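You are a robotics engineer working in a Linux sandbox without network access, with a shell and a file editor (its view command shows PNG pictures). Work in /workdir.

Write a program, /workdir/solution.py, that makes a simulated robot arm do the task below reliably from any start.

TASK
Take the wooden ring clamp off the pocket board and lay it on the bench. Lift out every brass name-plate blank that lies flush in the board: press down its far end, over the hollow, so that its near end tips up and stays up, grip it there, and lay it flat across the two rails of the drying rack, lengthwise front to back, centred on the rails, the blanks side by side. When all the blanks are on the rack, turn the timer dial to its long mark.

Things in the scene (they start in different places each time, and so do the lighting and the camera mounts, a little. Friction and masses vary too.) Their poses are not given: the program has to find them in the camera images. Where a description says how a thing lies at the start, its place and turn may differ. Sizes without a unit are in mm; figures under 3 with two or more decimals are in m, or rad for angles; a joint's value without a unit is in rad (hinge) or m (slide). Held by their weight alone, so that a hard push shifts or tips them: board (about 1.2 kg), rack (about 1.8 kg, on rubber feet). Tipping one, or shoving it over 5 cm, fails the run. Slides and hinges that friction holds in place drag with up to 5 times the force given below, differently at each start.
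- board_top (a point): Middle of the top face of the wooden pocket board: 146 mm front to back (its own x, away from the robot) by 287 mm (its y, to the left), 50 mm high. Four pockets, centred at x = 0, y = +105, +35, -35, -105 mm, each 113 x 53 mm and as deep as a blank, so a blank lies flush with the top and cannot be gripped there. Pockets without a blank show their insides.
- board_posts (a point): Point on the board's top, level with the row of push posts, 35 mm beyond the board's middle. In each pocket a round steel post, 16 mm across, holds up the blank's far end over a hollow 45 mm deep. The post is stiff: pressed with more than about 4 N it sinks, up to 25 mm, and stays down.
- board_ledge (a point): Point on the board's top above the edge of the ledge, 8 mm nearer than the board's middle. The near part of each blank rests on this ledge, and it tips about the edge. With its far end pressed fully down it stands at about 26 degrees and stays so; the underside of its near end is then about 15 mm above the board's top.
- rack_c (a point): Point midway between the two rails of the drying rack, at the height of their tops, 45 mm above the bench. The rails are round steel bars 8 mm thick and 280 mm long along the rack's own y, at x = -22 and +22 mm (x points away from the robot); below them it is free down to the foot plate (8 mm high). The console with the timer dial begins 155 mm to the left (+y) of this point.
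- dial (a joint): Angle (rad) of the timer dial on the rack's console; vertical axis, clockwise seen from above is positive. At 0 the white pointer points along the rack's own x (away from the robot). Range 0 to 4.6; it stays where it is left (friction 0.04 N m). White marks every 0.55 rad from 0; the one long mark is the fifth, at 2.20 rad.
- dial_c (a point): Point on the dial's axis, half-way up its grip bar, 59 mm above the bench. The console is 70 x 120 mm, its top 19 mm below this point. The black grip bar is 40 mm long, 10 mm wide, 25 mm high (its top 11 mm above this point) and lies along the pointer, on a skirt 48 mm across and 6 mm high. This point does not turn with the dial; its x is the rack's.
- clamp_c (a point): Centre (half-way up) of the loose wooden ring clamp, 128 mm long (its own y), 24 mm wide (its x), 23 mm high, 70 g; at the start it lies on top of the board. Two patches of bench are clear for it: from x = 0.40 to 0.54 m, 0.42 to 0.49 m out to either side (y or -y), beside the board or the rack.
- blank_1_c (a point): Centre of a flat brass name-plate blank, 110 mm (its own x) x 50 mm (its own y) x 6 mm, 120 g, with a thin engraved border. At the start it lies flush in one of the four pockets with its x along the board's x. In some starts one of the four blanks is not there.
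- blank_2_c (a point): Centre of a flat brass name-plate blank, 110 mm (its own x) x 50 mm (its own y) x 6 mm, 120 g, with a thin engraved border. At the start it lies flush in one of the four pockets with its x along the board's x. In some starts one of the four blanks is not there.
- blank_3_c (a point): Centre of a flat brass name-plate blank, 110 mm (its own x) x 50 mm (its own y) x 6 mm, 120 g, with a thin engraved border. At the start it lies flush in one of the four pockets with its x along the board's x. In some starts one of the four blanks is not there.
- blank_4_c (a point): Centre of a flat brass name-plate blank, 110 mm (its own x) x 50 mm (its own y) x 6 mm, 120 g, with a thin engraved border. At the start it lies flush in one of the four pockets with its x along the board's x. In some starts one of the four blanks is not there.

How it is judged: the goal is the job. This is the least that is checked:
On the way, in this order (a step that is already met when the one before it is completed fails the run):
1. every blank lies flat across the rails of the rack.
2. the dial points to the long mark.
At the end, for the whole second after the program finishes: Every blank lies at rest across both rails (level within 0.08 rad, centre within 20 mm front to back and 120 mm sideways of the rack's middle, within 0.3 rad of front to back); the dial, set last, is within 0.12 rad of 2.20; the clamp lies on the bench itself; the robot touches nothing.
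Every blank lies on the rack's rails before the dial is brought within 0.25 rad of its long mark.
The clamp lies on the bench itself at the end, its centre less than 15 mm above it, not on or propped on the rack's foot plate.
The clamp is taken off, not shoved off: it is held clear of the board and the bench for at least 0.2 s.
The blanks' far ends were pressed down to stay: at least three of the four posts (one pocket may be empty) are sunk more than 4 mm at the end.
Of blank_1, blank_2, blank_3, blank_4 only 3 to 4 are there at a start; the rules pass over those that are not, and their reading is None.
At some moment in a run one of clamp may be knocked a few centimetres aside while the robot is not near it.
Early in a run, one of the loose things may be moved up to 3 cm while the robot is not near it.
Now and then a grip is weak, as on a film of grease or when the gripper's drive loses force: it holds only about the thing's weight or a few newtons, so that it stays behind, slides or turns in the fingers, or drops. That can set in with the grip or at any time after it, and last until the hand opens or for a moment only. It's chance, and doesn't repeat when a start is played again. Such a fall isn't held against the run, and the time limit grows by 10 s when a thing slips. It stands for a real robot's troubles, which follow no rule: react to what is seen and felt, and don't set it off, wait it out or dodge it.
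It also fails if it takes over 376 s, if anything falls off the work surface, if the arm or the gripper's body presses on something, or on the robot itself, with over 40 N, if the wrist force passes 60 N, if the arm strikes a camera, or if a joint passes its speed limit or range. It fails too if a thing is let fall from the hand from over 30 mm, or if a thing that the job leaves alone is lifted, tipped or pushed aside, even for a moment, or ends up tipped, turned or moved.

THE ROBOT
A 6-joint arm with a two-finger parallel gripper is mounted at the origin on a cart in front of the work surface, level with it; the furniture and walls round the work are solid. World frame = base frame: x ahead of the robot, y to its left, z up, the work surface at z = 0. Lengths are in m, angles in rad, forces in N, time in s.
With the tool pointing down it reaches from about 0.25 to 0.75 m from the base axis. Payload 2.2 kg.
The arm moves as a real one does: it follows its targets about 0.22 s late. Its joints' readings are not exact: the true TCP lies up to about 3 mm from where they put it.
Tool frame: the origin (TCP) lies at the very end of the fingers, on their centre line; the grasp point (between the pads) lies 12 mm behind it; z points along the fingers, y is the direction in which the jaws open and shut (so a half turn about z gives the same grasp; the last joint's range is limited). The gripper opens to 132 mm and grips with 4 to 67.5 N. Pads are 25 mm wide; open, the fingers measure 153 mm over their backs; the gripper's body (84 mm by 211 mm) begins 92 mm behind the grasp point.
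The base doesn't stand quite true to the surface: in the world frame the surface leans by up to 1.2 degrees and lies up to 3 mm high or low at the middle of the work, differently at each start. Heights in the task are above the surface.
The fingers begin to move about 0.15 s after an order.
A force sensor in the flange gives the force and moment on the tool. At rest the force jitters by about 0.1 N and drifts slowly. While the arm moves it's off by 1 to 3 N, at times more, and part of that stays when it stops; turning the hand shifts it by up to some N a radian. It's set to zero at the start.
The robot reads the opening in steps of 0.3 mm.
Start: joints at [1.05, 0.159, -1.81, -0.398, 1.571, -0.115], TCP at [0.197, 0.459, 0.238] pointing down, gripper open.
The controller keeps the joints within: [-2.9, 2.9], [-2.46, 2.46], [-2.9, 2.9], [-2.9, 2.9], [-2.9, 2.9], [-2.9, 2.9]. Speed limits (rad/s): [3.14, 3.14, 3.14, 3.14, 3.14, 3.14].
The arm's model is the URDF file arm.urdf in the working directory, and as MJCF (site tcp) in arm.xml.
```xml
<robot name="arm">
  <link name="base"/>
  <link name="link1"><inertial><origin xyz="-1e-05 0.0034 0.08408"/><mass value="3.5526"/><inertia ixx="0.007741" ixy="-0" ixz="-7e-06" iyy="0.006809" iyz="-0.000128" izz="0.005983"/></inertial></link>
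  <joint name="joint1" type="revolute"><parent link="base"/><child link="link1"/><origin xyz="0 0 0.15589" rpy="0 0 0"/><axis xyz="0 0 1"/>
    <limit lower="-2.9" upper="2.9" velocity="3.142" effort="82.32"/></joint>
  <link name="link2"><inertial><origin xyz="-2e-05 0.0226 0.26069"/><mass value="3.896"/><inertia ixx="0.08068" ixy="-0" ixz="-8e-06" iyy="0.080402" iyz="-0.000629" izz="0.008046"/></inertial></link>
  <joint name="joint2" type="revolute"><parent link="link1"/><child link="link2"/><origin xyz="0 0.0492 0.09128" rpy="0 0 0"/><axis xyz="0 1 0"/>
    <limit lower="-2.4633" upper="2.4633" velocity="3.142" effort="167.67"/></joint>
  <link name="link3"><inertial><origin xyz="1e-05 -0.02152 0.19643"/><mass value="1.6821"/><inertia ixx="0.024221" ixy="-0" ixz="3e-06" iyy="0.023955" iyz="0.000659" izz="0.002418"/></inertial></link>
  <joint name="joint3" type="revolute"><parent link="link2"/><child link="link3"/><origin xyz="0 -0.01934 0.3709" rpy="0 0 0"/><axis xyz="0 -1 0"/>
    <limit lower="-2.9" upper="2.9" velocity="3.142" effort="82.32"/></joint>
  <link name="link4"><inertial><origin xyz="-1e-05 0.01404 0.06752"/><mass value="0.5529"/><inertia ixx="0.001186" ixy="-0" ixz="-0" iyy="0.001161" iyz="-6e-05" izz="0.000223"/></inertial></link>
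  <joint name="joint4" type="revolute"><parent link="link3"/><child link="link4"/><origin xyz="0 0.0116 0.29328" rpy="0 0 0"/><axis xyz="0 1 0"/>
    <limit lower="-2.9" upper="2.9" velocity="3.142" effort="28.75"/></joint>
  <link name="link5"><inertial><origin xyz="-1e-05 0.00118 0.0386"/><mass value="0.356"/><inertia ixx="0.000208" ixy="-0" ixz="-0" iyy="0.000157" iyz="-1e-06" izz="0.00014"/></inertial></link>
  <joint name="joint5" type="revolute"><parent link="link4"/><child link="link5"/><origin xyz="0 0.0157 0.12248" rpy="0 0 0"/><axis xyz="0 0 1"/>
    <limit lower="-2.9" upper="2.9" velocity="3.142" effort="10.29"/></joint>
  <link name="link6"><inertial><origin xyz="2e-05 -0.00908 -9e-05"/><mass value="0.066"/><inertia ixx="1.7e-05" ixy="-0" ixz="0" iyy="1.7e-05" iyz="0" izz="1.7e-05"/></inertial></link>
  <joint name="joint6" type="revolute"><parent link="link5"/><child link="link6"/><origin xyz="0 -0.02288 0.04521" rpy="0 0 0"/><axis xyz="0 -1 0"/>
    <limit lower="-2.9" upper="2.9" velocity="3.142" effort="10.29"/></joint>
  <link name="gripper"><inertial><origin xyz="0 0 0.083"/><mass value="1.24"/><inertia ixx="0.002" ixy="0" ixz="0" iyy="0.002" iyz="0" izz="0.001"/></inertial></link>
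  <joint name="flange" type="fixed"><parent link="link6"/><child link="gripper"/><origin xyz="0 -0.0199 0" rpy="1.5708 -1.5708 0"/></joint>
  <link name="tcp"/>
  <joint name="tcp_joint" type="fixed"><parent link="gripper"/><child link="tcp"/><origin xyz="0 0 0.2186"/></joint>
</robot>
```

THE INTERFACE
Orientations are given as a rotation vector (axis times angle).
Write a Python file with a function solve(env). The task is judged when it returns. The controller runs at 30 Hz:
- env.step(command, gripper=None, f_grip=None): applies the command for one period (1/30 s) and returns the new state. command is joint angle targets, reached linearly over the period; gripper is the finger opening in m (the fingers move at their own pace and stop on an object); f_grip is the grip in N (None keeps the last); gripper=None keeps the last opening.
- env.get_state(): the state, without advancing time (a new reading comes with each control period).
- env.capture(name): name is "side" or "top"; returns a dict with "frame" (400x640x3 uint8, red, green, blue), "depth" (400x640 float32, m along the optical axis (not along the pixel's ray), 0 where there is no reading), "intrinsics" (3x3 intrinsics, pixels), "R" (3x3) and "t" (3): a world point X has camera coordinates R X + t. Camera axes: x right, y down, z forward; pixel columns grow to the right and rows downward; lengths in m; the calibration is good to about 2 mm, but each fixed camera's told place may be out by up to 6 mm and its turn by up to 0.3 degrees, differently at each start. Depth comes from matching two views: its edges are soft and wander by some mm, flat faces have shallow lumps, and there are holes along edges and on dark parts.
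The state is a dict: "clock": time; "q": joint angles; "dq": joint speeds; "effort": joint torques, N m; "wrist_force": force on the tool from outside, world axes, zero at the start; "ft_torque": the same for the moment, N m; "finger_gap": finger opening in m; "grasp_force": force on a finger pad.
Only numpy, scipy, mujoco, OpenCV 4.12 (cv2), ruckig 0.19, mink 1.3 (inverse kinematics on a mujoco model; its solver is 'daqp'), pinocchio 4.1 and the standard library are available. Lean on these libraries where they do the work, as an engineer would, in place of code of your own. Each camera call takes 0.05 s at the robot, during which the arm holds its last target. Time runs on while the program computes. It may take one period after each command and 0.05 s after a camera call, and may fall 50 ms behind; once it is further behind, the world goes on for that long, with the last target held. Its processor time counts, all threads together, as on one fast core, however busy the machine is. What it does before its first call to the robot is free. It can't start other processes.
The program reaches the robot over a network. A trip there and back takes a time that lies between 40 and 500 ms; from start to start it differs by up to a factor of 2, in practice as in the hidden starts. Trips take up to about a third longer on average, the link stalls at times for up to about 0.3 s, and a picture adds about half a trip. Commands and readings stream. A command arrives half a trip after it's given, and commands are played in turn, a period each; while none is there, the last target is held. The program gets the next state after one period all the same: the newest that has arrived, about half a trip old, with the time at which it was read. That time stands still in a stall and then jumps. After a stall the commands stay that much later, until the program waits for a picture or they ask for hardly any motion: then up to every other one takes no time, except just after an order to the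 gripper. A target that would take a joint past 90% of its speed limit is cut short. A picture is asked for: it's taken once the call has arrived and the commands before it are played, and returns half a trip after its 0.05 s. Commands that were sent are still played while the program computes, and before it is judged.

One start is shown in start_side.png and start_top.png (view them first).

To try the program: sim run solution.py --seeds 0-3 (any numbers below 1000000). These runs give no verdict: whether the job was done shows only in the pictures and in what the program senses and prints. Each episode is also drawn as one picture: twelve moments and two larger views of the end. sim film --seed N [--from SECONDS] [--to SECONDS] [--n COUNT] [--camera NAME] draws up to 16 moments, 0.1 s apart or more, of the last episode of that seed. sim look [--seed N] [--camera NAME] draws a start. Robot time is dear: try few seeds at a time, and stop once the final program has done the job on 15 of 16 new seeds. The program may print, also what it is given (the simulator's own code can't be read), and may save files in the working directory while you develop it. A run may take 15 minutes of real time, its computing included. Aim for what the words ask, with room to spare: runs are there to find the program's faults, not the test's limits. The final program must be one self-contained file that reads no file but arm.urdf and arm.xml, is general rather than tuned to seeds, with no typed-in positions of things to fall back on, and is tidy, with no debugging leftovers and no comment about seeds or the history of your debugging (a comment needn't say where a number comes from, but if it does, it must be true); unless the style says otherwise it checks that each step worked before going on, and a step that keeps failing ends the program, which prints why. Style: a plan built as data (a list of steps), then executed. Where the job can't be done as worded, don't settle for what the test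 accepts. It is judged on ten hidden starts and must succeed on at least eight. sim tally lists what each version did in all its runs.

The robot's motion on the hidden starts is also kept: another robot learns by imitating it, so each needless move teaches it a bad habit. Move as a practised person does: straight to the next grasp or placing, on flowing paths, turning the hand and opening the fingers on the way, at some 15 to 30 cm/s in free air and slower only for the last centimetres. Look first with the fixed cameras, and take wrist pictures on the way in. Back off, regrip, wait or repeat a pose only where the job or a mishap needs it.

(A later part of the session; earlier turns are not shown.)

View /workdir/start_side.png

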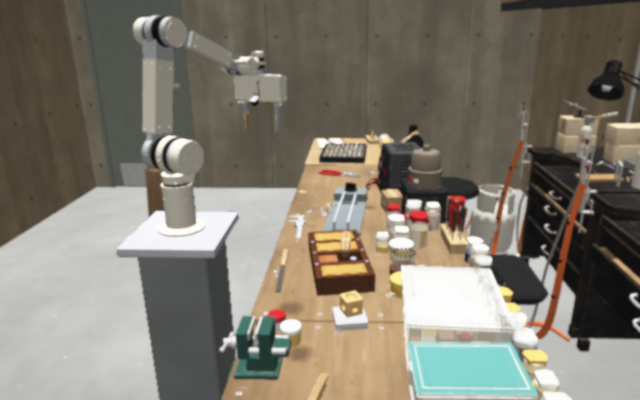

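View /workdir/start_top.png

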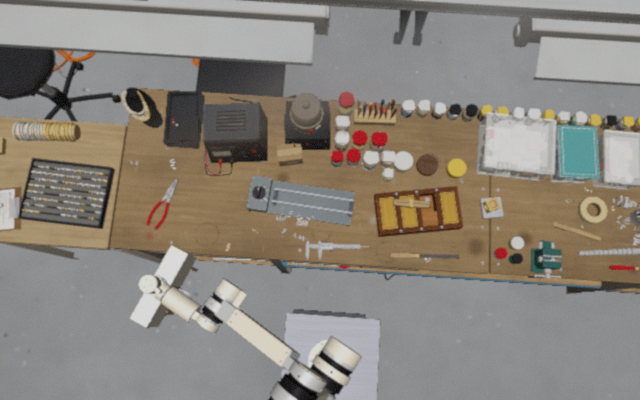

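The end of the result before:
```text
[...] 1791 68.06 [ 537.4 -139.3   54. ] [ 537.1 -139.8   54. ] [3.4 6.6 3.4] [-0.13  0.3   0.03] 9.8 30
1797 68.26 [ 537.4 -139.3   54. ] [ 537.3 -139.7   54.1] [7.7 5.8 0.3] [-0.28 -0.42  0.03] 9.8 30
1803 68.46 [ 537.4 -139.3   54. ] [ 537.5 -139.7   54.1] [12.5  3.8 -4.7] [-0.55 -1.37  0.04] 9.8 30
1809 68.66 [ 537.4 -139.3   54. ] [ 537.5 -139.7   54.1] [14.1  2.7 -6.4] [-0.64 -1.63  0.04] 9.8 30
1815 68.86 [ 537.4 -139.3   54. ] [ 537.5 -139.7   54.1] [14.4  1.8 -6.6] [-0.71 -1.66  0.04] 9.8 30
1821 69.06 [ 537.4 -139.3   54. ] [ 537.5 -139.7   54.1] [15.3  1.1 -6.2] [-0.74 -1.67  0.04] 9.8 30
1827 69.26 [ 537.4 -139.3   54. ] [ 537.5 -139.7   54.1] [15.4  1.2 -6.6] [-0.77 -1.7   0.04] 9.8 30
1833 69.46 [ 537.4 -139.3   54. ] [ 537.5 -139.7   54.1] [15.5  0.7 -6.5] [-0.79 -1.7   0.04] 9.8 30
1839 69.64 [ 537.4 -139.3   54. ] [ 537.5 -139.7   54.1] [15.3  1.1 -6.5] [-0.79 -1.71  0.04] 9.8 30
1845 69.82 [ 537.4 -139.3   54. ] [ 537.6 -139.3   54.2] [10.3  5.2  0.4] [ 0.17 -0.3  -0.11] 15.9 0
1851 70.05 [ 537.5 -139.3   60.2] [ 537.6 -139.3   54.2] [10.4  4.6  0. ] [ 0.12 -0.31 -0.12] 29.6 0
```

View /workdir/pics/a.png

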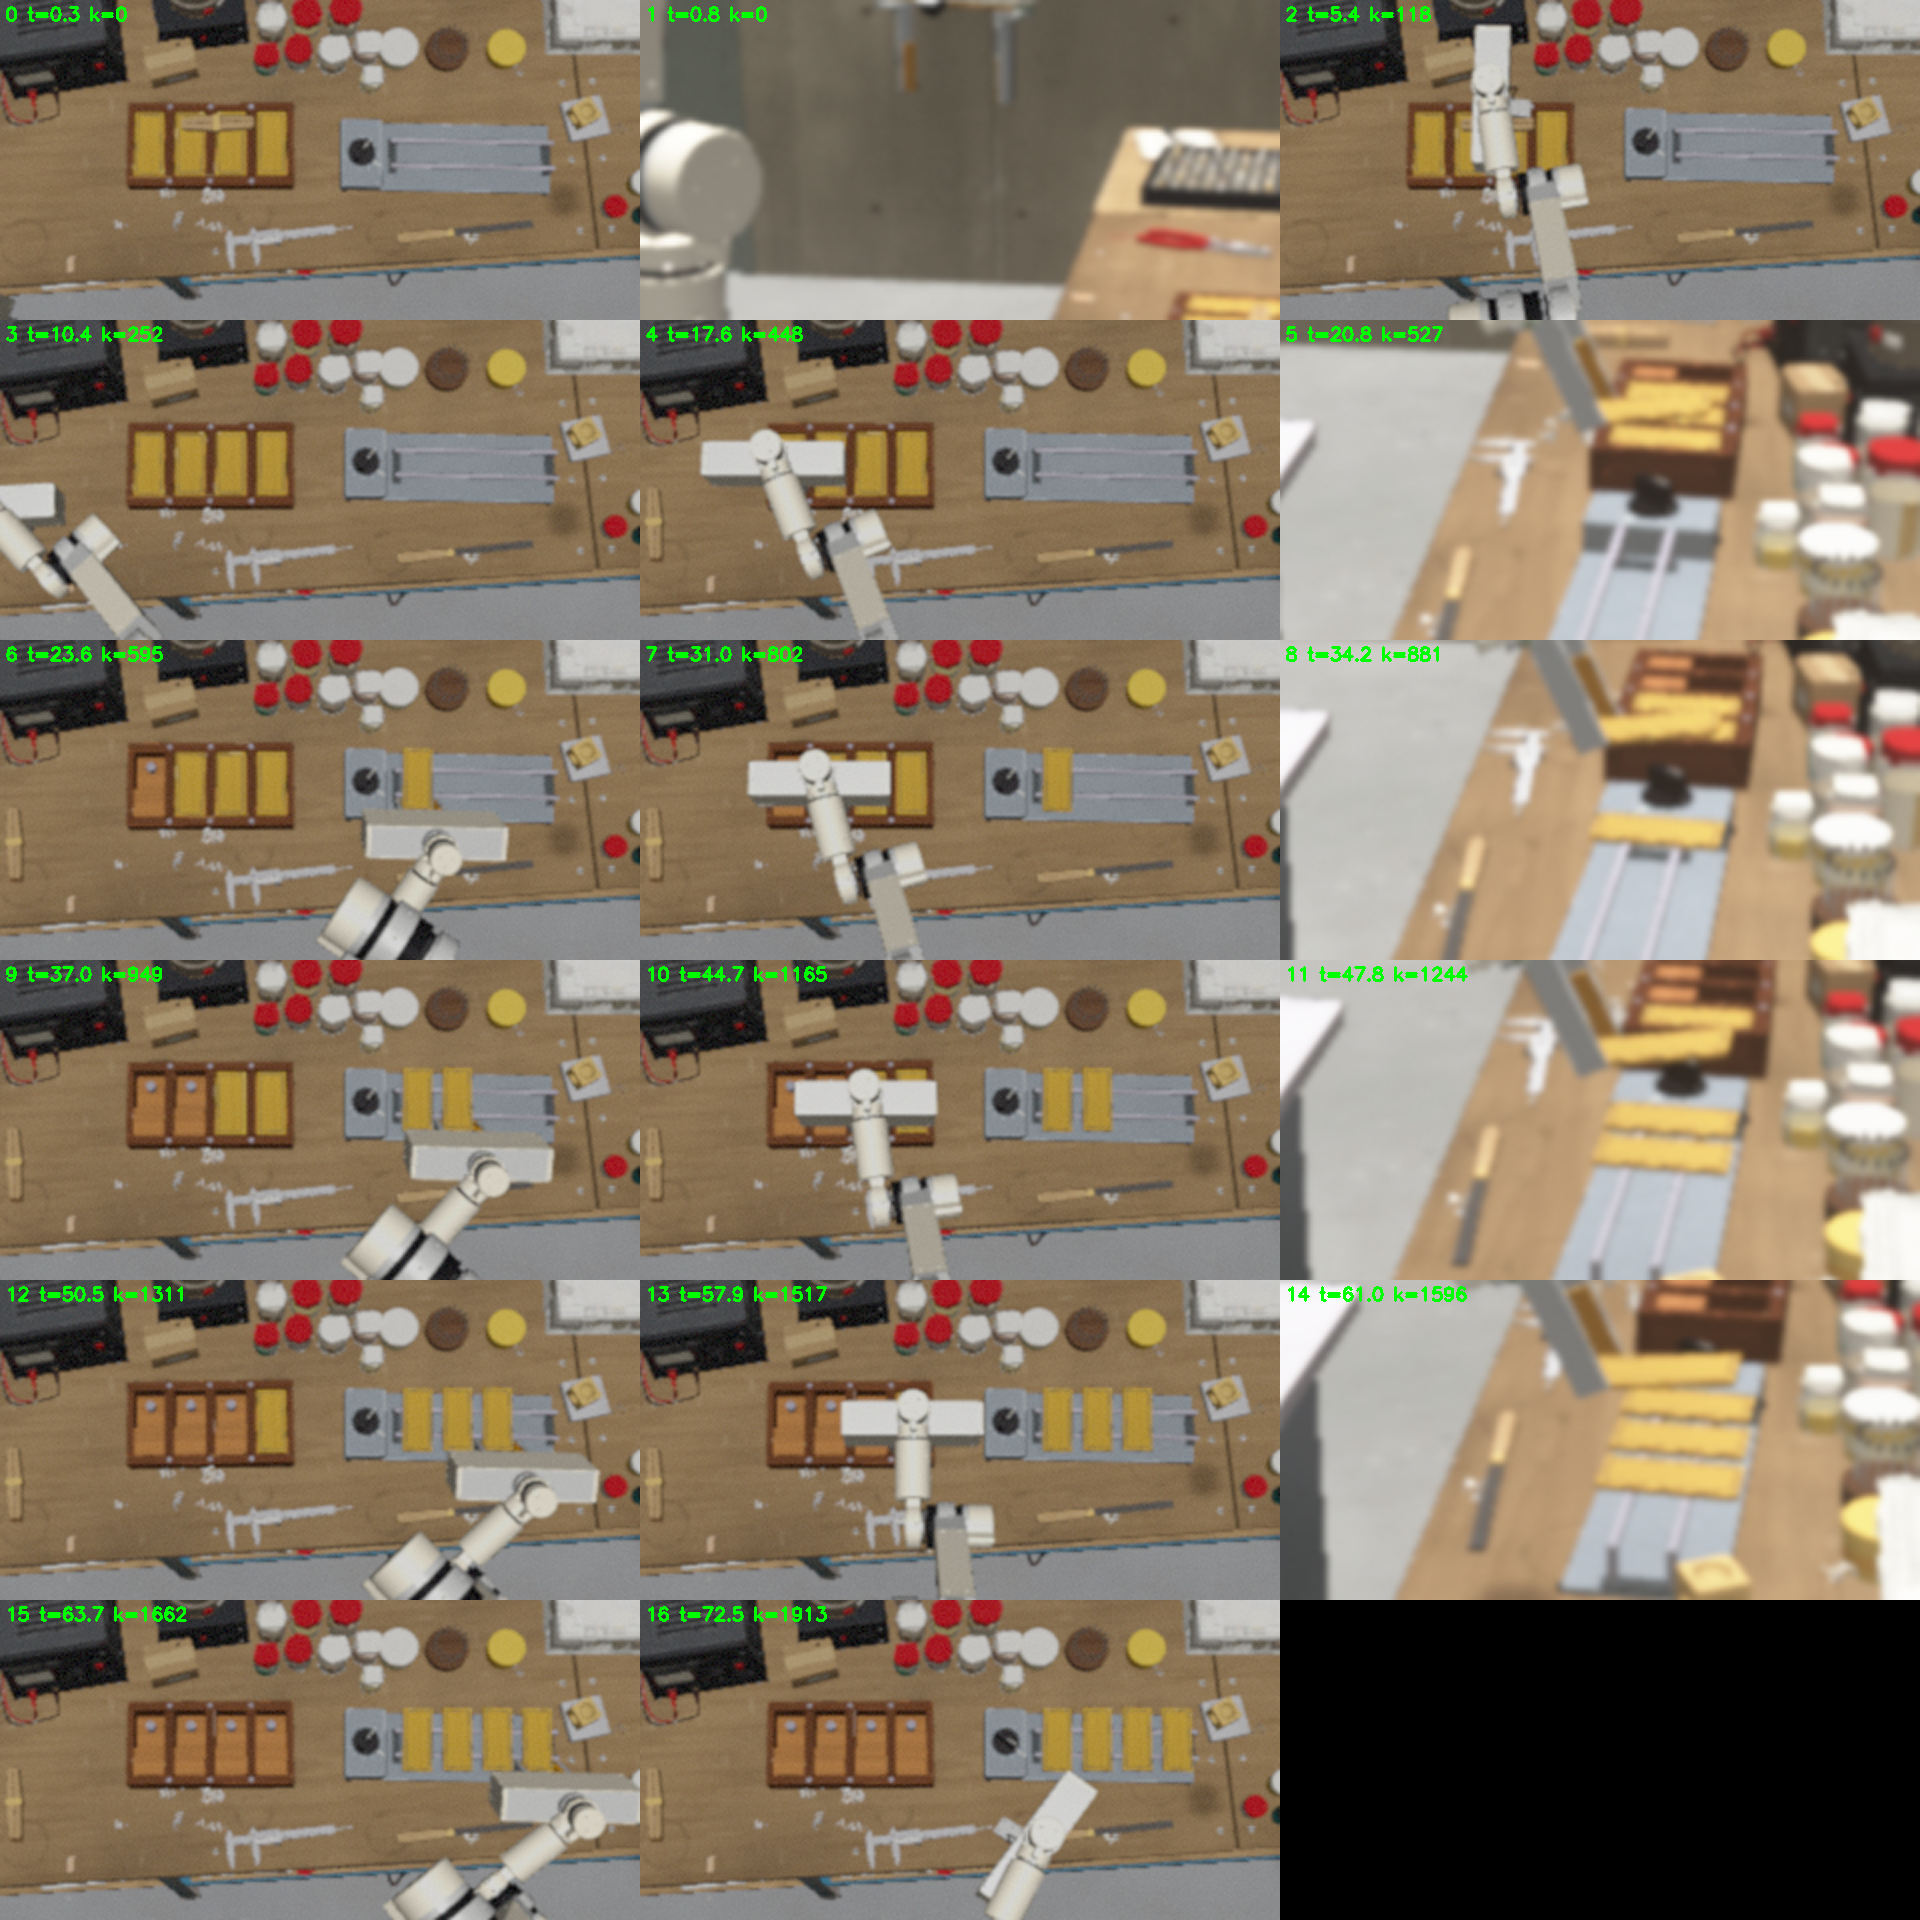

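```bash
cd /workdir; for t in 13.3 14.7 15.9 17.2 22.5; do sim film --seed 4 --from $t --to $t --n 1 --camera side; done; python - <<'E'
import cv2,glob
for f in sorted(glob.glob('pics/film*')):print(f,cv2.imread(f).shape)
from dev.lg import *
log,pics,marks=load(51068)
show(log,1381+15,1381+75,3)
E
```

```text
picture: /workdir/pics/part_0_4.png
picture: /workdir/pics/part_1_4.png
picture: /workdir/pics/part_2_4.png
picture: /workdir/pics/part_3_4.png
picture: /workdir/pics/part_4_4.png
pics/film_5_4.png (1125, 1200, 3)
pics/film_6_4.png (1125, 1200, 3)
1396 53.42 [579.6  21.   49.2] [579.1  20.1  58. ] [0.7 6.2 0.5] [ 0.17 -0.03 -0.06] 0.3 0
1399 53.5 [579.5  21.   47.7] [579.8  20.4  56.7] [0.4 6.2 0.5] [ 0.17 -0.04 -0.06] 0.3 0
1402 53.61 [579.5  21.   46.2] [580.4  20.7  55.2] [0.7 6.8 0.8] [ 0.17 -0.03 -0.06] 0.3 0
1405 53.72 [579.5  21.   44.7] [581.   20.8  53.9] [-1.1  6.4  3.2] [ 0.14  0.26 -0.07] 0.3 2
1408 53.81 [579.5  21.   44. ] [582.   20.8  53.4] [-1.1  6.6  5.1] [ 0.15  0.32 -0.06] 0.3 2
1411 53.92 [579.5  21.   42.2] [582.4  20.8  52.1] [-0.4  6.4  5.6] [ 0.15  0.26 -0.06] 0.3 3
1414 54.01 [579.5  21.   40.5] [582.6  20.8  50.8] [-0.1  6.2  6.2] [ 0.13  0.18 -0.06] 0.3 3
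1417 54.11 [579.5  21.   40.1] [582.7  20.8  49.5] [-0.3  5.9  6.2] [ 0.14  0.1  -0.06] 0.3 3
1420 54.22 [579.4  21.   39.6] [582.9  20.8  48.1] [0.7 6.5 6.3] [ 0.16 -0.06 -0.06] 0.3 3
1423 54.3 [579.4  21.   39.1] [583.1  20.8  47.3] [1.  6.2 6.3] [ 0.15 -0.11 -0.06] 0.3 3
1426 54.42 [579.4  21.   38.6] [583.3  20.7  45.7] [2.2 6.1 6. ] [ 0.15 -0.34 -0.06] 0.3 3
1429 54.5 [579.4  21.   38.1] [583.5  20.7  44.7] [2.6 6.3 5.8] [ 0.14 -0.47 -0.06] 0.3 3
1432 54.58 [579.4  21.   37.6] [583.8  20.7  44.4] [-1.1  6.3 11.9] [ 0.19  0.49 -0.07] 0.3 5
1435 54.71 [579.4  21.   37.3] [583.9  20.7  44.1] [-4.5  6.8 17.3] [ 0.22  1.36 -0.07] 0.3 7
1438 54.81 [579.4  21.   39.3] [584.1  20.7  44.1] [-5.9  6.6 19.9] [ 0.24  1.71 -0.05] 0.3 9
1441 54.91 [579.5  21.   46.4] [584.5  20.7  44. ] [-6.8  6.9 21.5] [ 0.25  1.82 -0.06] 0.3 9
1444 55.01 [579.6  21.   56.3] [584.9  20.7  43.9] [-6.7  7.2 23.5] [ 0.28  1.93 -0.06] 0.3 10
1447 55.11 [578.2  21.1  66.1] [585.3  20.6  43.9] [-6.9  7.2 24.7] [ 0.3   1.99 -0.05] 0.3 11
1450 55.22 [571.9  21.5  73.7] [585.3  20.6  43.9] [-6.9  7.1 24.5] [ 0.3   2.03 -0.05] 0.3 11
1453 55.32 [563.   22.1  78.2] [585.1  20.6  44.1] [ 2.5  7.  16.7] [ 0.23 -0.39 -0.06] 0.3 8
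```

```bash
cd /workdir; for t in 53.5 55.1 56.1 57.6 63.0; do sim film --seed 4 --from $t --to $t --n 1 --camera side; done >/dev/null; python - <<'E'
import cv2,glob,numpy as np
I=[cv2.imread(f'pics/part_{i}_4.png') for i in (5,6,7,8,9,4)];print(I[0].shape)
h,w=I[0].shape[:2]
I=[cv2.resize(i[int(y*h):int((y+.2)*h),int(.42*w):int(.58*w)],(640,600),interpolation=cv2.INTER_CUBIC) for i,y in zip(I,[.42]*4+[.62,.55])]
cv2.imwrite('pics/a.png',np.vstack([np.hstack(I[:3]),np.hstack(I[3:])]))
E
```

View /workdir/pics/a.png

```text
(450, 1200, 3)
```

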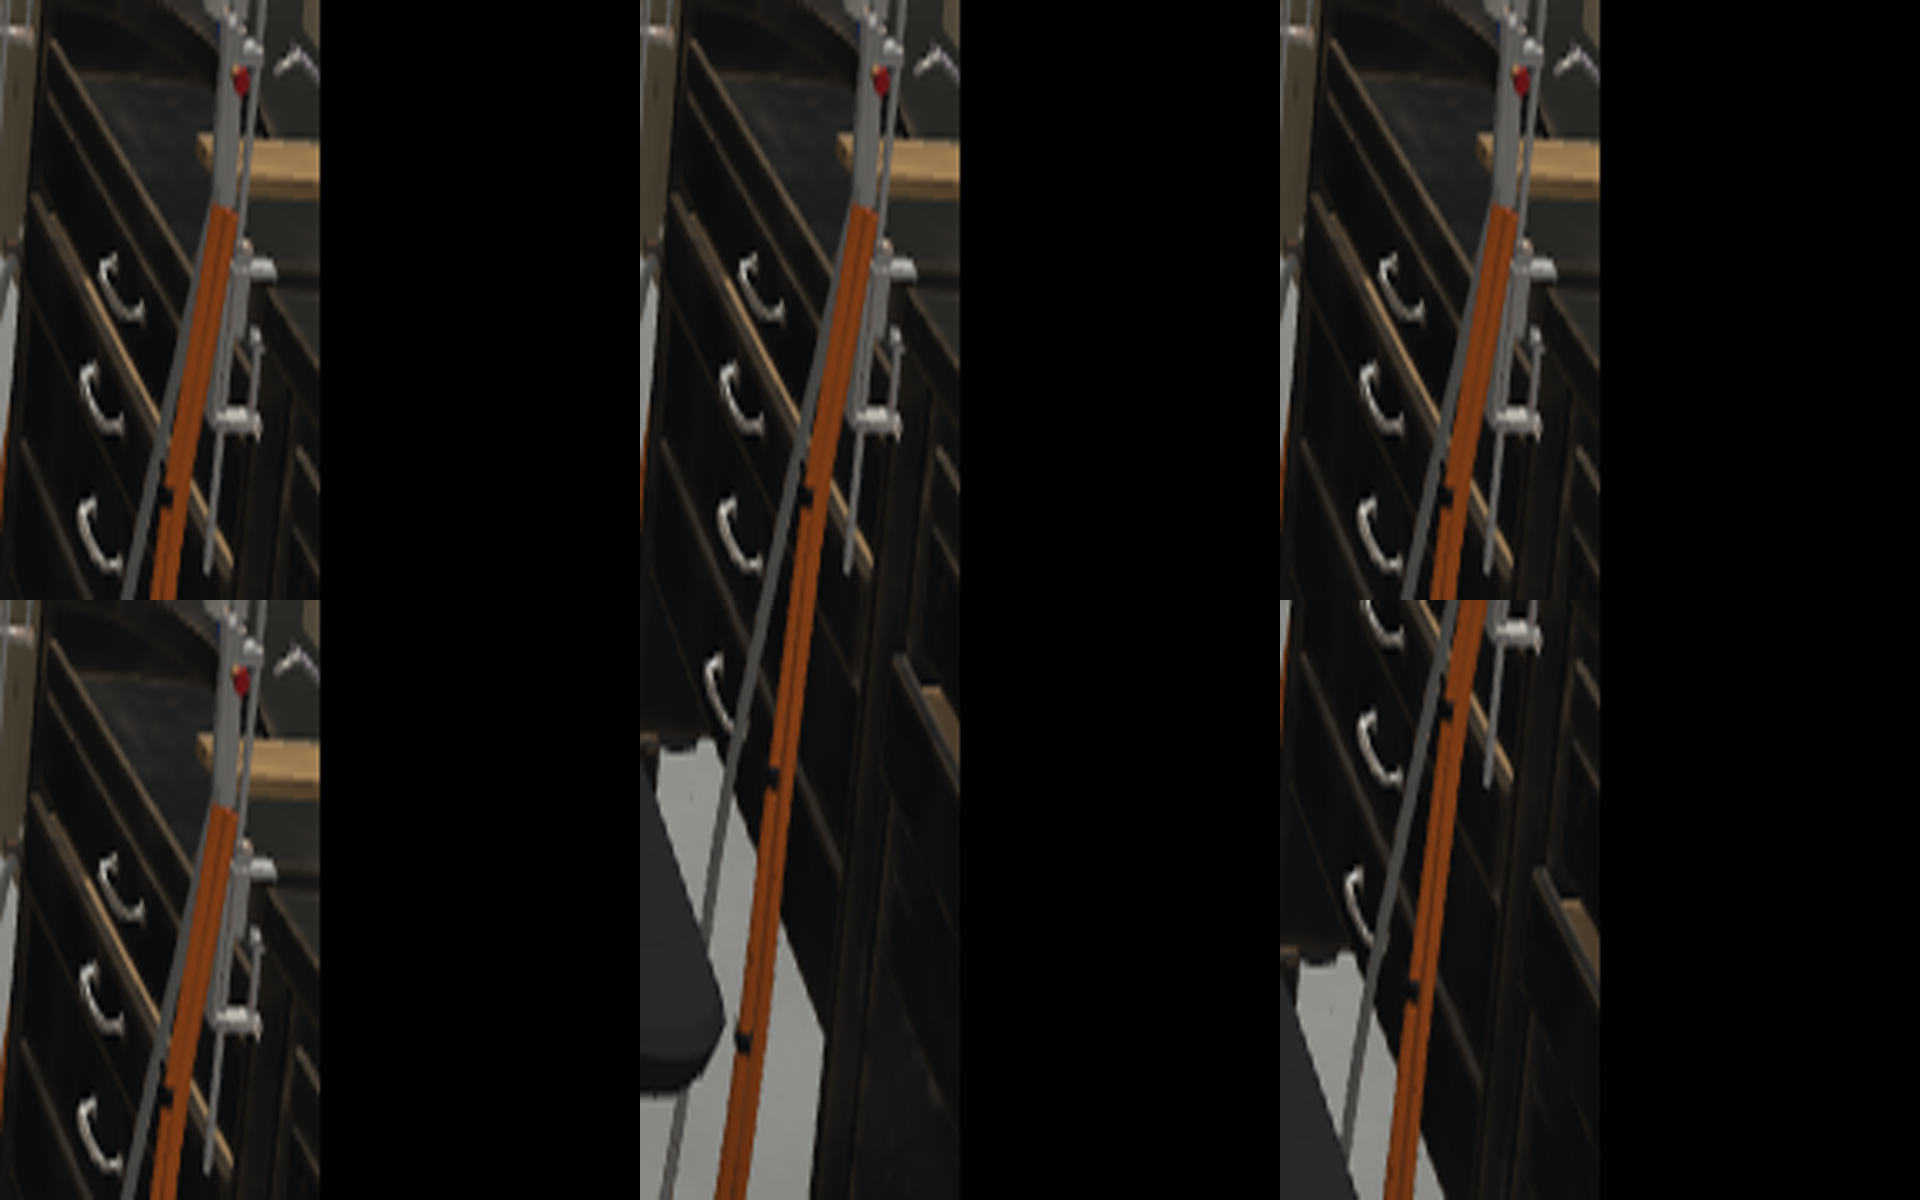

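```bash
cd /workdir; python - <<'E'
import cv2,glob,numpy as np
I=[cv2.imread(f'pics/part_{i}_4.png') for i in (5,6,7,8,9,4)]
I=[cv2.resize(i[y:y+75,x:x+80],(640,600),interpolation=cv2.INTER_CUBIC) for i,(x,y) in zip(I,[(267,200)]*4+[(250,275),(255,245)])]
cv2.imwrite('pics/a.png',np.vstack([np.hstack(I[:3]),np.hstack(I[3:])]))
E
```

View /workdir/pics/a.png

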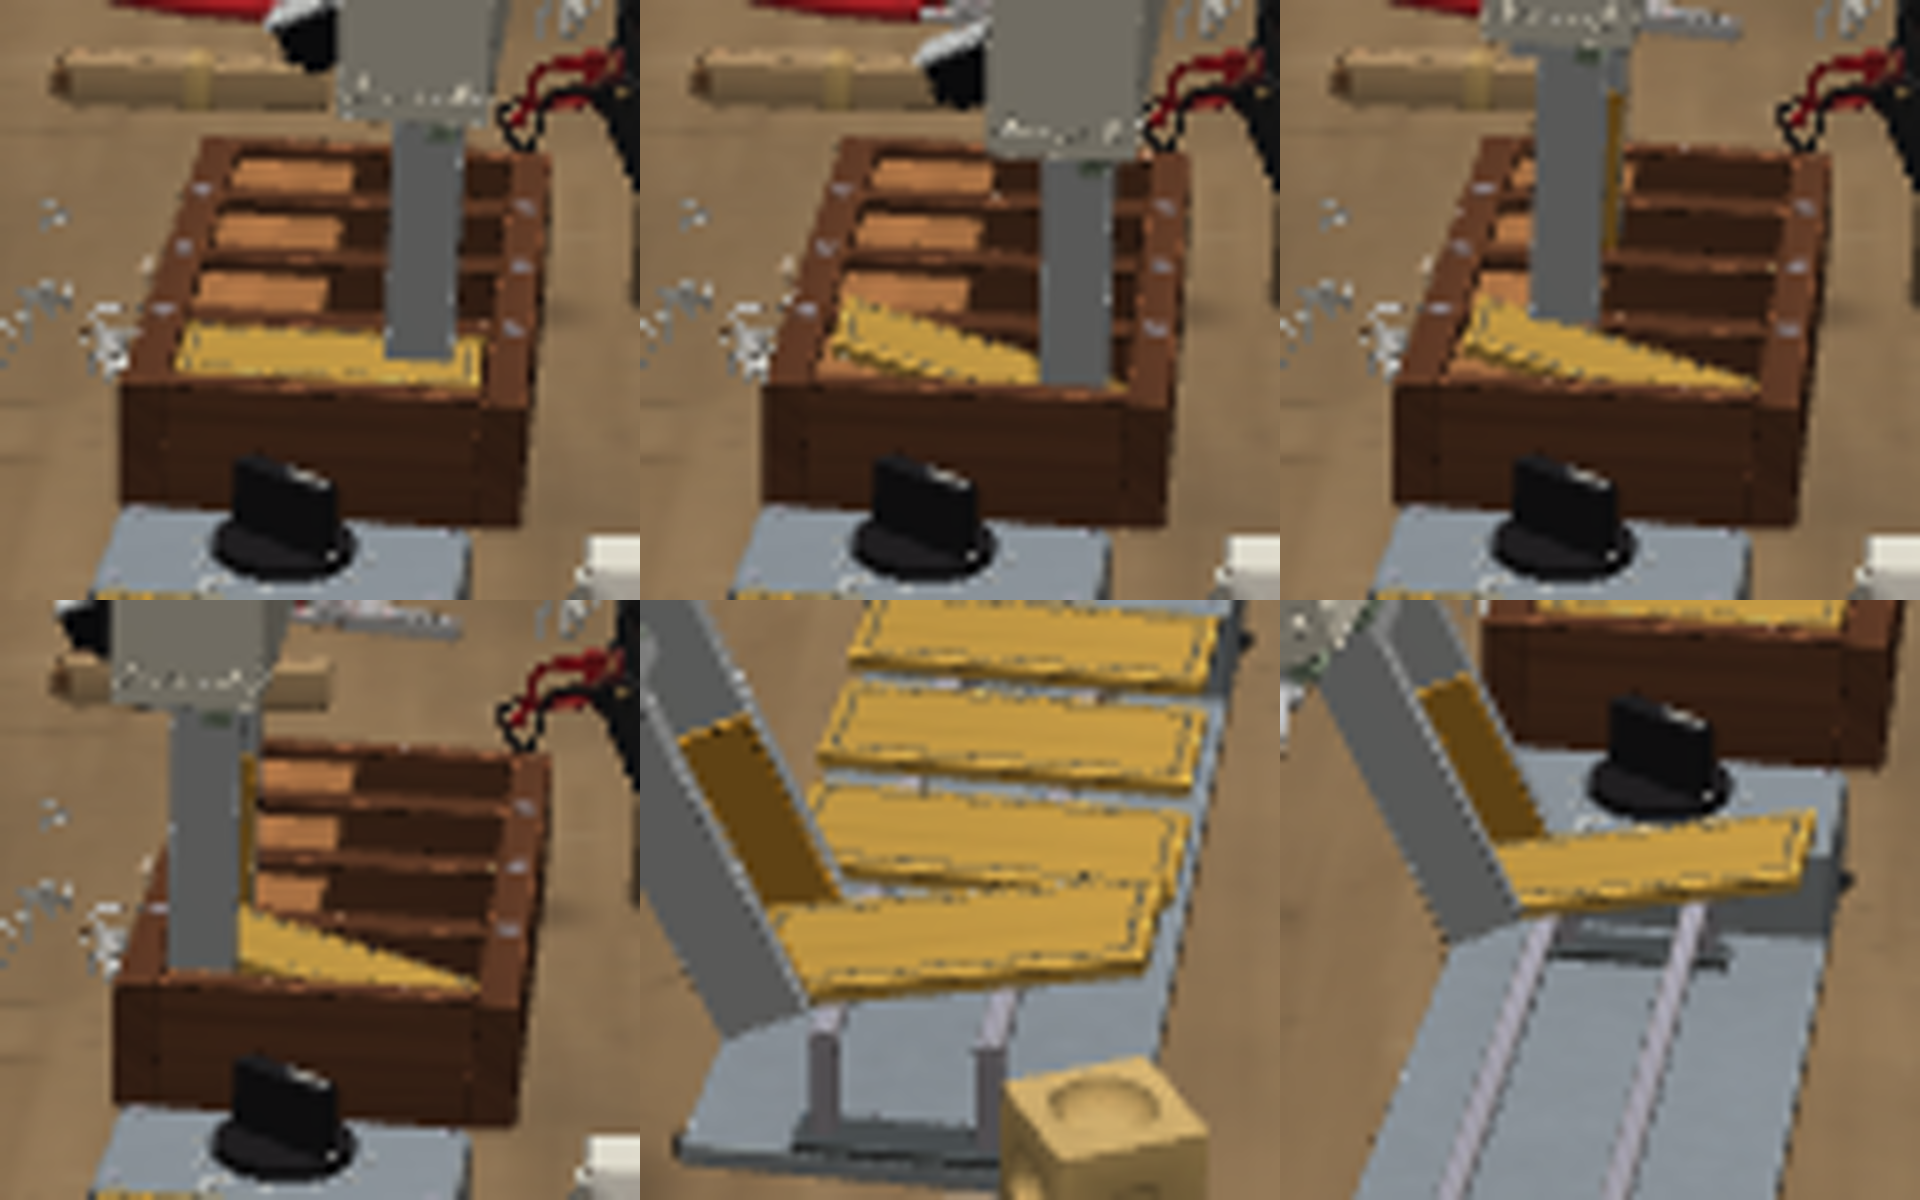

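```bash
cd /workdir; sed -n '1,/ys=full_pockets/p' dev/p4.py > dev/e1.py; cat >> dev/e1.py <<'E'
    for y,x,dx in zip([y for y in POCKETS_Y if y not in ys]+ys,(.033,.040,.040,.030),(-.1,-.2,-.5,-.1)):
        p=hand(part(bd,x,y),BOARD_TOP);u=A.pose;u[2]=.105
        A.glide(u,raised(p,.055),raised(p,.008),openings={1:0.});A.arrive(.0005);f0=A.state['wrist_force'][2];p=A.pose
        env.mark('a')
        while A.state['wrist_force'][2]-f0<28 and p[2]>.005:
            p[2]-=.005*DT
            if A.state['wrist_force'][2]-f0>2:p[0]+=dx*.005*DT
            A.tick(p)
        env.mark('b');env.capture('side')
    A.glide(raised(A.pose,.1));A.arrive(.001);env.capture('side')
E
cat dev/p[1-3].py dev/e1.py dev/wrap.py > dev/run.py; sim run dev/run.py --seeds 5 --film | tee o; python - $(grep -o 'r_[0-9]*' o | cut -c3-) <<'E'
from dev.lg import *
log,pics,marks=load(sys.argv[1]);sheet(pics)
for a,b in zip(marks[::2],marks[1::2]): show(log,a[1]+30,b[1]+6,9);print()
E
```

View /workdir/pics/a.png

```text
seed 5: ran (46.58 s, 0.46 s of it while the program computed)
  peaks (forces smoothed over 0.04 s; joint_speed as a share of its limit): {'wrist_N': 41.39, 'joint_speed': 0.3}
  printed:
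    [ 0.5257 -0.2581  0.0474] [ 0.5219  0.193  -0.1127] [ 0.5536 -0.2186  0.2535] [ 0.0005 -0.0196  0.9998]
    clamp True 0.024374999999999997
    cal [-0.0004 -0.0002  0.003   0.0007 -0.0005  0.0035] 0.001
    clampdown [ 0.47   -0.47    0.0096]
    cal [-0.0002  0.      0.0035  0.0003 -0.      0.0037] 0.015
    [ 0.5295 -0.2592  0.0559] [ 0.5239  0.1929 -0.1094]
    saved data/r_24197.pkl
seed 5 drawn, picture: /workdir/pics/film_7_5.png
1 run
371 13.95 [ 560.5 -223.4   47.7] [ 560.5 -223.4   49.7] [ 4.8 -1.7  0.3] [-0.13 -0.28 -0.11] 0.3 0
380 14.25 [ 560.5 -223.3   46.2] [ 560.4 -223.4   48.2] [ 4.9 -1.6  0.3] [-0.12 -0.28 -0.12] 0.3 0
389 14.55 [ 560.5 -223.3   44.7] [ 560.4 -223.4   46.7] [ 4.5 -1.4  0.5] [-0.13 -0.28 -0.11] 0.3 0
398 14.84 [ 560.5 -223.3   43.2] [ 560.4 -223.4   45.2] [ 4.5 -1.5  0.5] [-0.12 -0.27 -0.11] 0.3 0
407 15.16 [ 560.5 -223.3   41.7] [ 560.4 -223.4   43.6] [ 4.2 -1.4  0.4] [-0.11 -0.26 -0.11] 0.3 0
416 15.45 [ 560.5 -223.2   40.2] [ 560.4 -223.4   42.2] [ 4.4 -1.8  0.1] [-0.16 -0.25 -0.12] 0.3 0
425 15.76 [ 560.5 -223.2   38.7] [ 560.6 -222.9   41.1] [ 4.3 -1.2 -0.1] [-0.13 -0.27 -0.11] 0.3 0
434 16.04 [ 560.4 -223.2   37.2] [ 560.7 -222.9   40. ] [ 1.9 -0.2  4.1] [ 0.15  0.31 -0.11] 0.3 2
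443 16.34 [ 560.3 -223.1   35.7] [ 560.7 -222.9   38.3] [ 2.5 -0.5  3.8] [ 0.16  0.2  -0.11] 0.3 2
452 16.65 [ 560.1 -223.1   34.2] [ 560.7 -222.8   36.8] [ 3.4 -0.   4.1] [ 0.17  0.04 -0.12] 0.3 2
461 16.95 [ 560.  -223.1   32.7] [ 560.6 -222.8   35.4] [ 3.9 -0.6  4.3] [ 0.11 -0.15 -0.11] 0.3 2
470 17.25 [ 559.8 -223.1   31.2] [ 560.6 -222.8   34. ] [ 5.3 -0.8  4.5] [ 0.03 -0.44 -0.12] 0.3 2
479 17.55 [ 559.7 -223.    29.7] [ 560.6 -222.7   32.5] [ 6.4 -1.2  4.2] [-0.09 -0.78 -0.11] 0.3 2
488 17.85 [ 559.5 -223.    28.2] [ 560.5 -222.7   31.1] [ 8.1 -1.9  3.9] [-0.23 -1.17 -0.12] 0.3 2
497 18.14 [ 559.4 -223.    26.7] [ 560.1 -222.6   29.4] [ 8.6 -2.9  4. ] [-0.47 -1.21 -0.11] 0.3 2
506 18.46 [ 559.2 -222.9   25.2] [ 559.8 -222.4   27.7] [ 8.6 -2.9  3.9] [-0.5  -1.19 -0.13] 0.3 2
515 18.74 [ 559.1 -222.9   23.7] [ 559.3 -222.5   26.1] [5.4 0.2 8.4] [ 0.26 -0.54 -0.11] 0.3 4
524 19.02 [ 558.9 -222.9   22.2] [ 559.5 -222.6   26. ] [-0.7  2.9 18.5] [ 0.9   0.91 -0.09] 0.3 9
533 19.34 [ 558.8 -222.8   20.7] [ 560.5 -223.2   25.9] [-2.3  1.7 23. ] [ 0.67  1.22 -0.12] 0.3 11
542 19.65 [ 558.6 -222.8   19.2] [ 561.5 -223.8   25.8] [-4.2  2.7 29.5] [ 0.83  1.7  -0.13] 0.3 15

629 22.98 [ 563.5 -153.1   49.1] [ 563.5 -153.2   51.1] [ 4.6 -1.5  0. ] [-0.12 -0.28 -0.11] 0.3 0
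638 23.27 [ 563.5 -153.1   47.6] [ 563.5 -153.1   49.6] [ 4.5 -1.6 -0. ] [-0.12 -0.28 -0.12] 0.3 0
647 23.57 [ 563.5 -153.1   46.1] [ 563.5 -153.1   48.1] [ 4.5 -1.6  0.5] [-0.12 -0.28 -0.12] 0.3 0
656 23.87 [ 563.4 -153.    44.6] [ 564.1 -153.3   47.2] [ 3.7 -1.5  3.6] [-0.08 -0.08 -0.11] 0.3 2
665 24.18 [ 563.1 -153.    43.1] [ 564.3 -153.3   45.8] [ 5.7 -2.   5.3] [-0.12 -0.51 -0.11] 0.3 2
674 24.48 [ 562.8 -153.    41.6] [ 564.  -153.2   44.3] [ 6.3 -1.8  5. ] [-0.15 -0.63 -0.11] 0.3 3
683 24.77 [ 562.5 -152.9   40.1] [ 563.9 -153.1   42.9] [ 6.5 -1.5  5.3] [-0.15 -0.71 -0.11] 0.3 3
692 25.08 [ 562.2 -152.9   38.6] [ 563.8 -153.1   41.5] [ 7.2 -1.7  5.3] [-0.14 -0.8  -0.12] 0.3 3
701 25.36 [ 561.9 -152.9   37.1] [ 563.6 -153.    40.2] [ 7.7 -1.5  5.6] [-0.13 -0.86 -0.12] 0.3 3
710 25.67 [ 561.6 -152.8   35.6] [ 563.5 -152.9   38.8] [ 7.9 -1.5  5.8] [-0.14 -0.92 -0.11] 0.3 3
719 25.98 [ 561.3 -152.8   34.1] [ 563.3 -152.9   37.4] [ 7.9 -1.9  5.9] [-0.15 -1.01 -0.12] 0.3 3
728 26.28 [ 561.  -152.8   32.6] [ 563.8 -153.1   36.9] [ 5.8 -0.8 12. ] [ 0.09 -0.4  -0.13] 0.3 6
737 26.57 [ 560.7 -152.8   31.1] [ 564.7 -153.3   36.6] [ 6.4 -0.3 15.4] [ 0.13 -0.51 -0.14] 0.3 7
746 26.88 [ 560.4 -152.7   29.6] [ 565.5 -153.6   36.2] [ 6.2 -0.1 18.8] [ 0.18 -0.56 -0.14] 0.3 9
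755 27.17 [ 560.1 -152.7   28.1] [ 566.3 -153.8   35.9] [ 6.6 -0.1 22. ] [ 0.24 -0.58 -0.14] 0.3 11
764 27.8 [ 559.9 -152.7   27.1] [ 566.9 -154.1   35.3] [-3.6  2.4 39.7] [ 0.89  1.91 -0.12] 0.3 18

855 30.82 [ 571.4 -292.9   46.3] [ 572.1 -293.4   49.1] [ 4.5 -1.4  0.6] [-0.11 -0.26 -0.12] 0.3 0
864 31.12 [ 571.4 -292.8   44.8] [ 572.5 -293.7   47.9] [ 4.4 -1.1  0.1] [-0.12 -0.28 -0.12] 0.3 0
873 31.43 [ 571.4 -292.8   43.3] [ 571.6 -293.1   45.6] [ 4.6 -1.3  0.3] [-0.12 -0.28 -0.12] 0.3 0
882 31.73 [ 571.1 -292.8   41.8] [ 571.9 -293.3   44.7] [ 4.  -1.1  4. ] [ 0.   -0.11 -0.12] 0.3 2
891 32.02 [ 570.4 -292.7   40.3] [ 572.  -293.3   43.2] [ 6.1 -1.3  5.2] [-0.11 -0.58 -0.12] 0.3 2
900 32.33 [ 569.6 -292.7   38.8] [ 571.1 -292.7   41.2] [ 6.7 -1.9  5.4] [-0.26 -0.67 -0.1 ] 0.3 3
909 32.62 [ 568.9 -292.7   37.3] [ 570.6 -292.4   39.8] [ 6.8 -2.2  5.6] [-0.23 -0.75 -0.1 ] 0.3 3
918 32.92 [ 568.1 -292.7   35.8] [ 570.2 -292.1   38.4] [ 7.4 -2.1  5.3] [-0.24 -0.84 -0.11] 0.3 3
927 33.23 [ 567.4 -292.6   34.3] [ 569.7 -291.8   37.1] [ 8.  -2.2  5.6] [-0.24 -0.93 -0.12] 0.3 3
936 33.52 [ 566.6 -292.6   32.8] [ 569.  -292.    35.7] [ 8.4 -1.3  5.6] [-0.06 -1.07 -0.13] 0.3 3
945 33.83 [ 565.9 -292.6   31.3] [ 568.9 -292.1   35.1] [ 7.2  0.2 10.8] [ 0.35 -0.7  -0.15] 0.3 5
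954 34.13 [ 565.1 -292.5   29.8] [ 569.2 -292.4   34.9] [ 7.   1.3 15. ] [ 0.55 -0.62 -0.16] 0.3 7
963 34.42 [ 564.4 -292.5   28.3] [ 569.5 -292.8   34.7] [ 6.9  1.7 17.3] [ 0.62 -0.66 -0.17] 0.3 9
972 34.73 [ 563.6 -292.5   26.8] [ 569.8 -293.2   34.5] [ 7.9  1.6 20.3] [ 0.63 -0.86 -0.17] 0.3 10
981 35.02 [ 562.9 -292.5   25.3] [ 570.2 -293.6   34.4] [ 8.4  1.6 23.2] [ 0.69 -1.   -0.17] 0.3 12
990 35.33 [ 562.1 -292.4   23.8] [ 570.5 -294.    34.2] [ 9.5  1.8 26.2] [ 0.7  -1.21 -0.18] 0.3 13
999 36.02 [ 561.9 -292.5   29.6] [ 571.2 -294.4   33.8] [ 7.7  4.3 34.5] [ 1.27 -0.82 -0.17] 0.3 17

1077 38.62 [ 565.3 -363.3   44.9] [ 565.9 -364.    47.7] [ 4.5 -1.5  0.1] [-0.14 -0.27 -0.11] 0.3 0
1086 38.92 [ 565.3 -363.3   43.4] [ 566.3 -364.2   46.5] [ 4.2 -1.5  0.1] [-0.13 -0.27 -0.11] 0.3 0
1095 39.23 [ 565.3 -363.2   41.9] [ 565.5 -363.6   44.2] [ 4.5 -1.3  0.6] [-0.12 -0.28 -0.11] 0.3 0
1104 39.52 [ 565.2 -363.2   40.4] [ 565.9 -363.9   43.5] [ 4.1 -0.7  5.1] [ 0.04 -0.14 -0.12] 0.3 2
1113 39.8 [ 565.  -363.2   38.9] [ 566.1 -363.9   42.2] [ 5.2 -0.4  5.8] [ 0.08 -0.44 -0.13] 0.3 3
1122 40.12 [ 564.9 -363.2   37.4] [ 566.2 -363.9   40.9] [ 6.1 -0.8  6.1] [ 0.08 -0.59 -0.14] 0.3 3
1131 40.4 [ 564.7 -363.1   35.9] [ 566.3 -363.9   39.6] [ 6.3 -1.4  6.3] [ 0.01 -0.65 -0.12] 0.3 3
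1140 40.73 [ 564.6 -363.1   34.4] [ 566.3 -363.9   38.2] [ 7.1 -0.8  6.3] [ 0.02 -0.77 -0.14] 0.3 3
1149 41.02 [ 564.4 -363.1   32.9] [ 566.3 -363.9   36.8] [ 7.2 -1.3  6.5] [-0.   -0.82 -0.13] 0.3 3
1158 41.32 [ 564.3 -363.    31.4] [ 566.2 -363.9   35.4] [ 7.5 -1.3  6.6] [-0.02 -0.84 -0.14] 0.3 3
1167 41.62 [ 564.1 -363.    29.9] [ 566.3 -364.    34.4] [5.8 0.1 9.9] [ 0.27 -0.46 -0.14] 0.3 5
1176 41.92 [ 564.  -363.    28.4] [ 567.  -364.5   34.1] [ 6.   0.1 12.6] [ 0.3  -0.45 -0.14] 0.3 6
1185 42.22 [ 563.8 -362.9   26.9] [ 567.7 -364.8   33.8] [ 5.7  0.5 15.8] [ 0.45 -0.41 -0.14] 0.3 8
1194 42.52 [ 563.7 -362.9   25.4] [ 568.3 -364.9   33.4] [ 3.3  3.9 21.8] [ 1.25  0.09 -0.14] 0.3 10
1203 42.82 [ 563.5 -362.9   23.9] [ 568.6 -365.1   33.2] [-0.   6.6 28.4] [ 1.84  0.99 -0.14] 0.3 13
```

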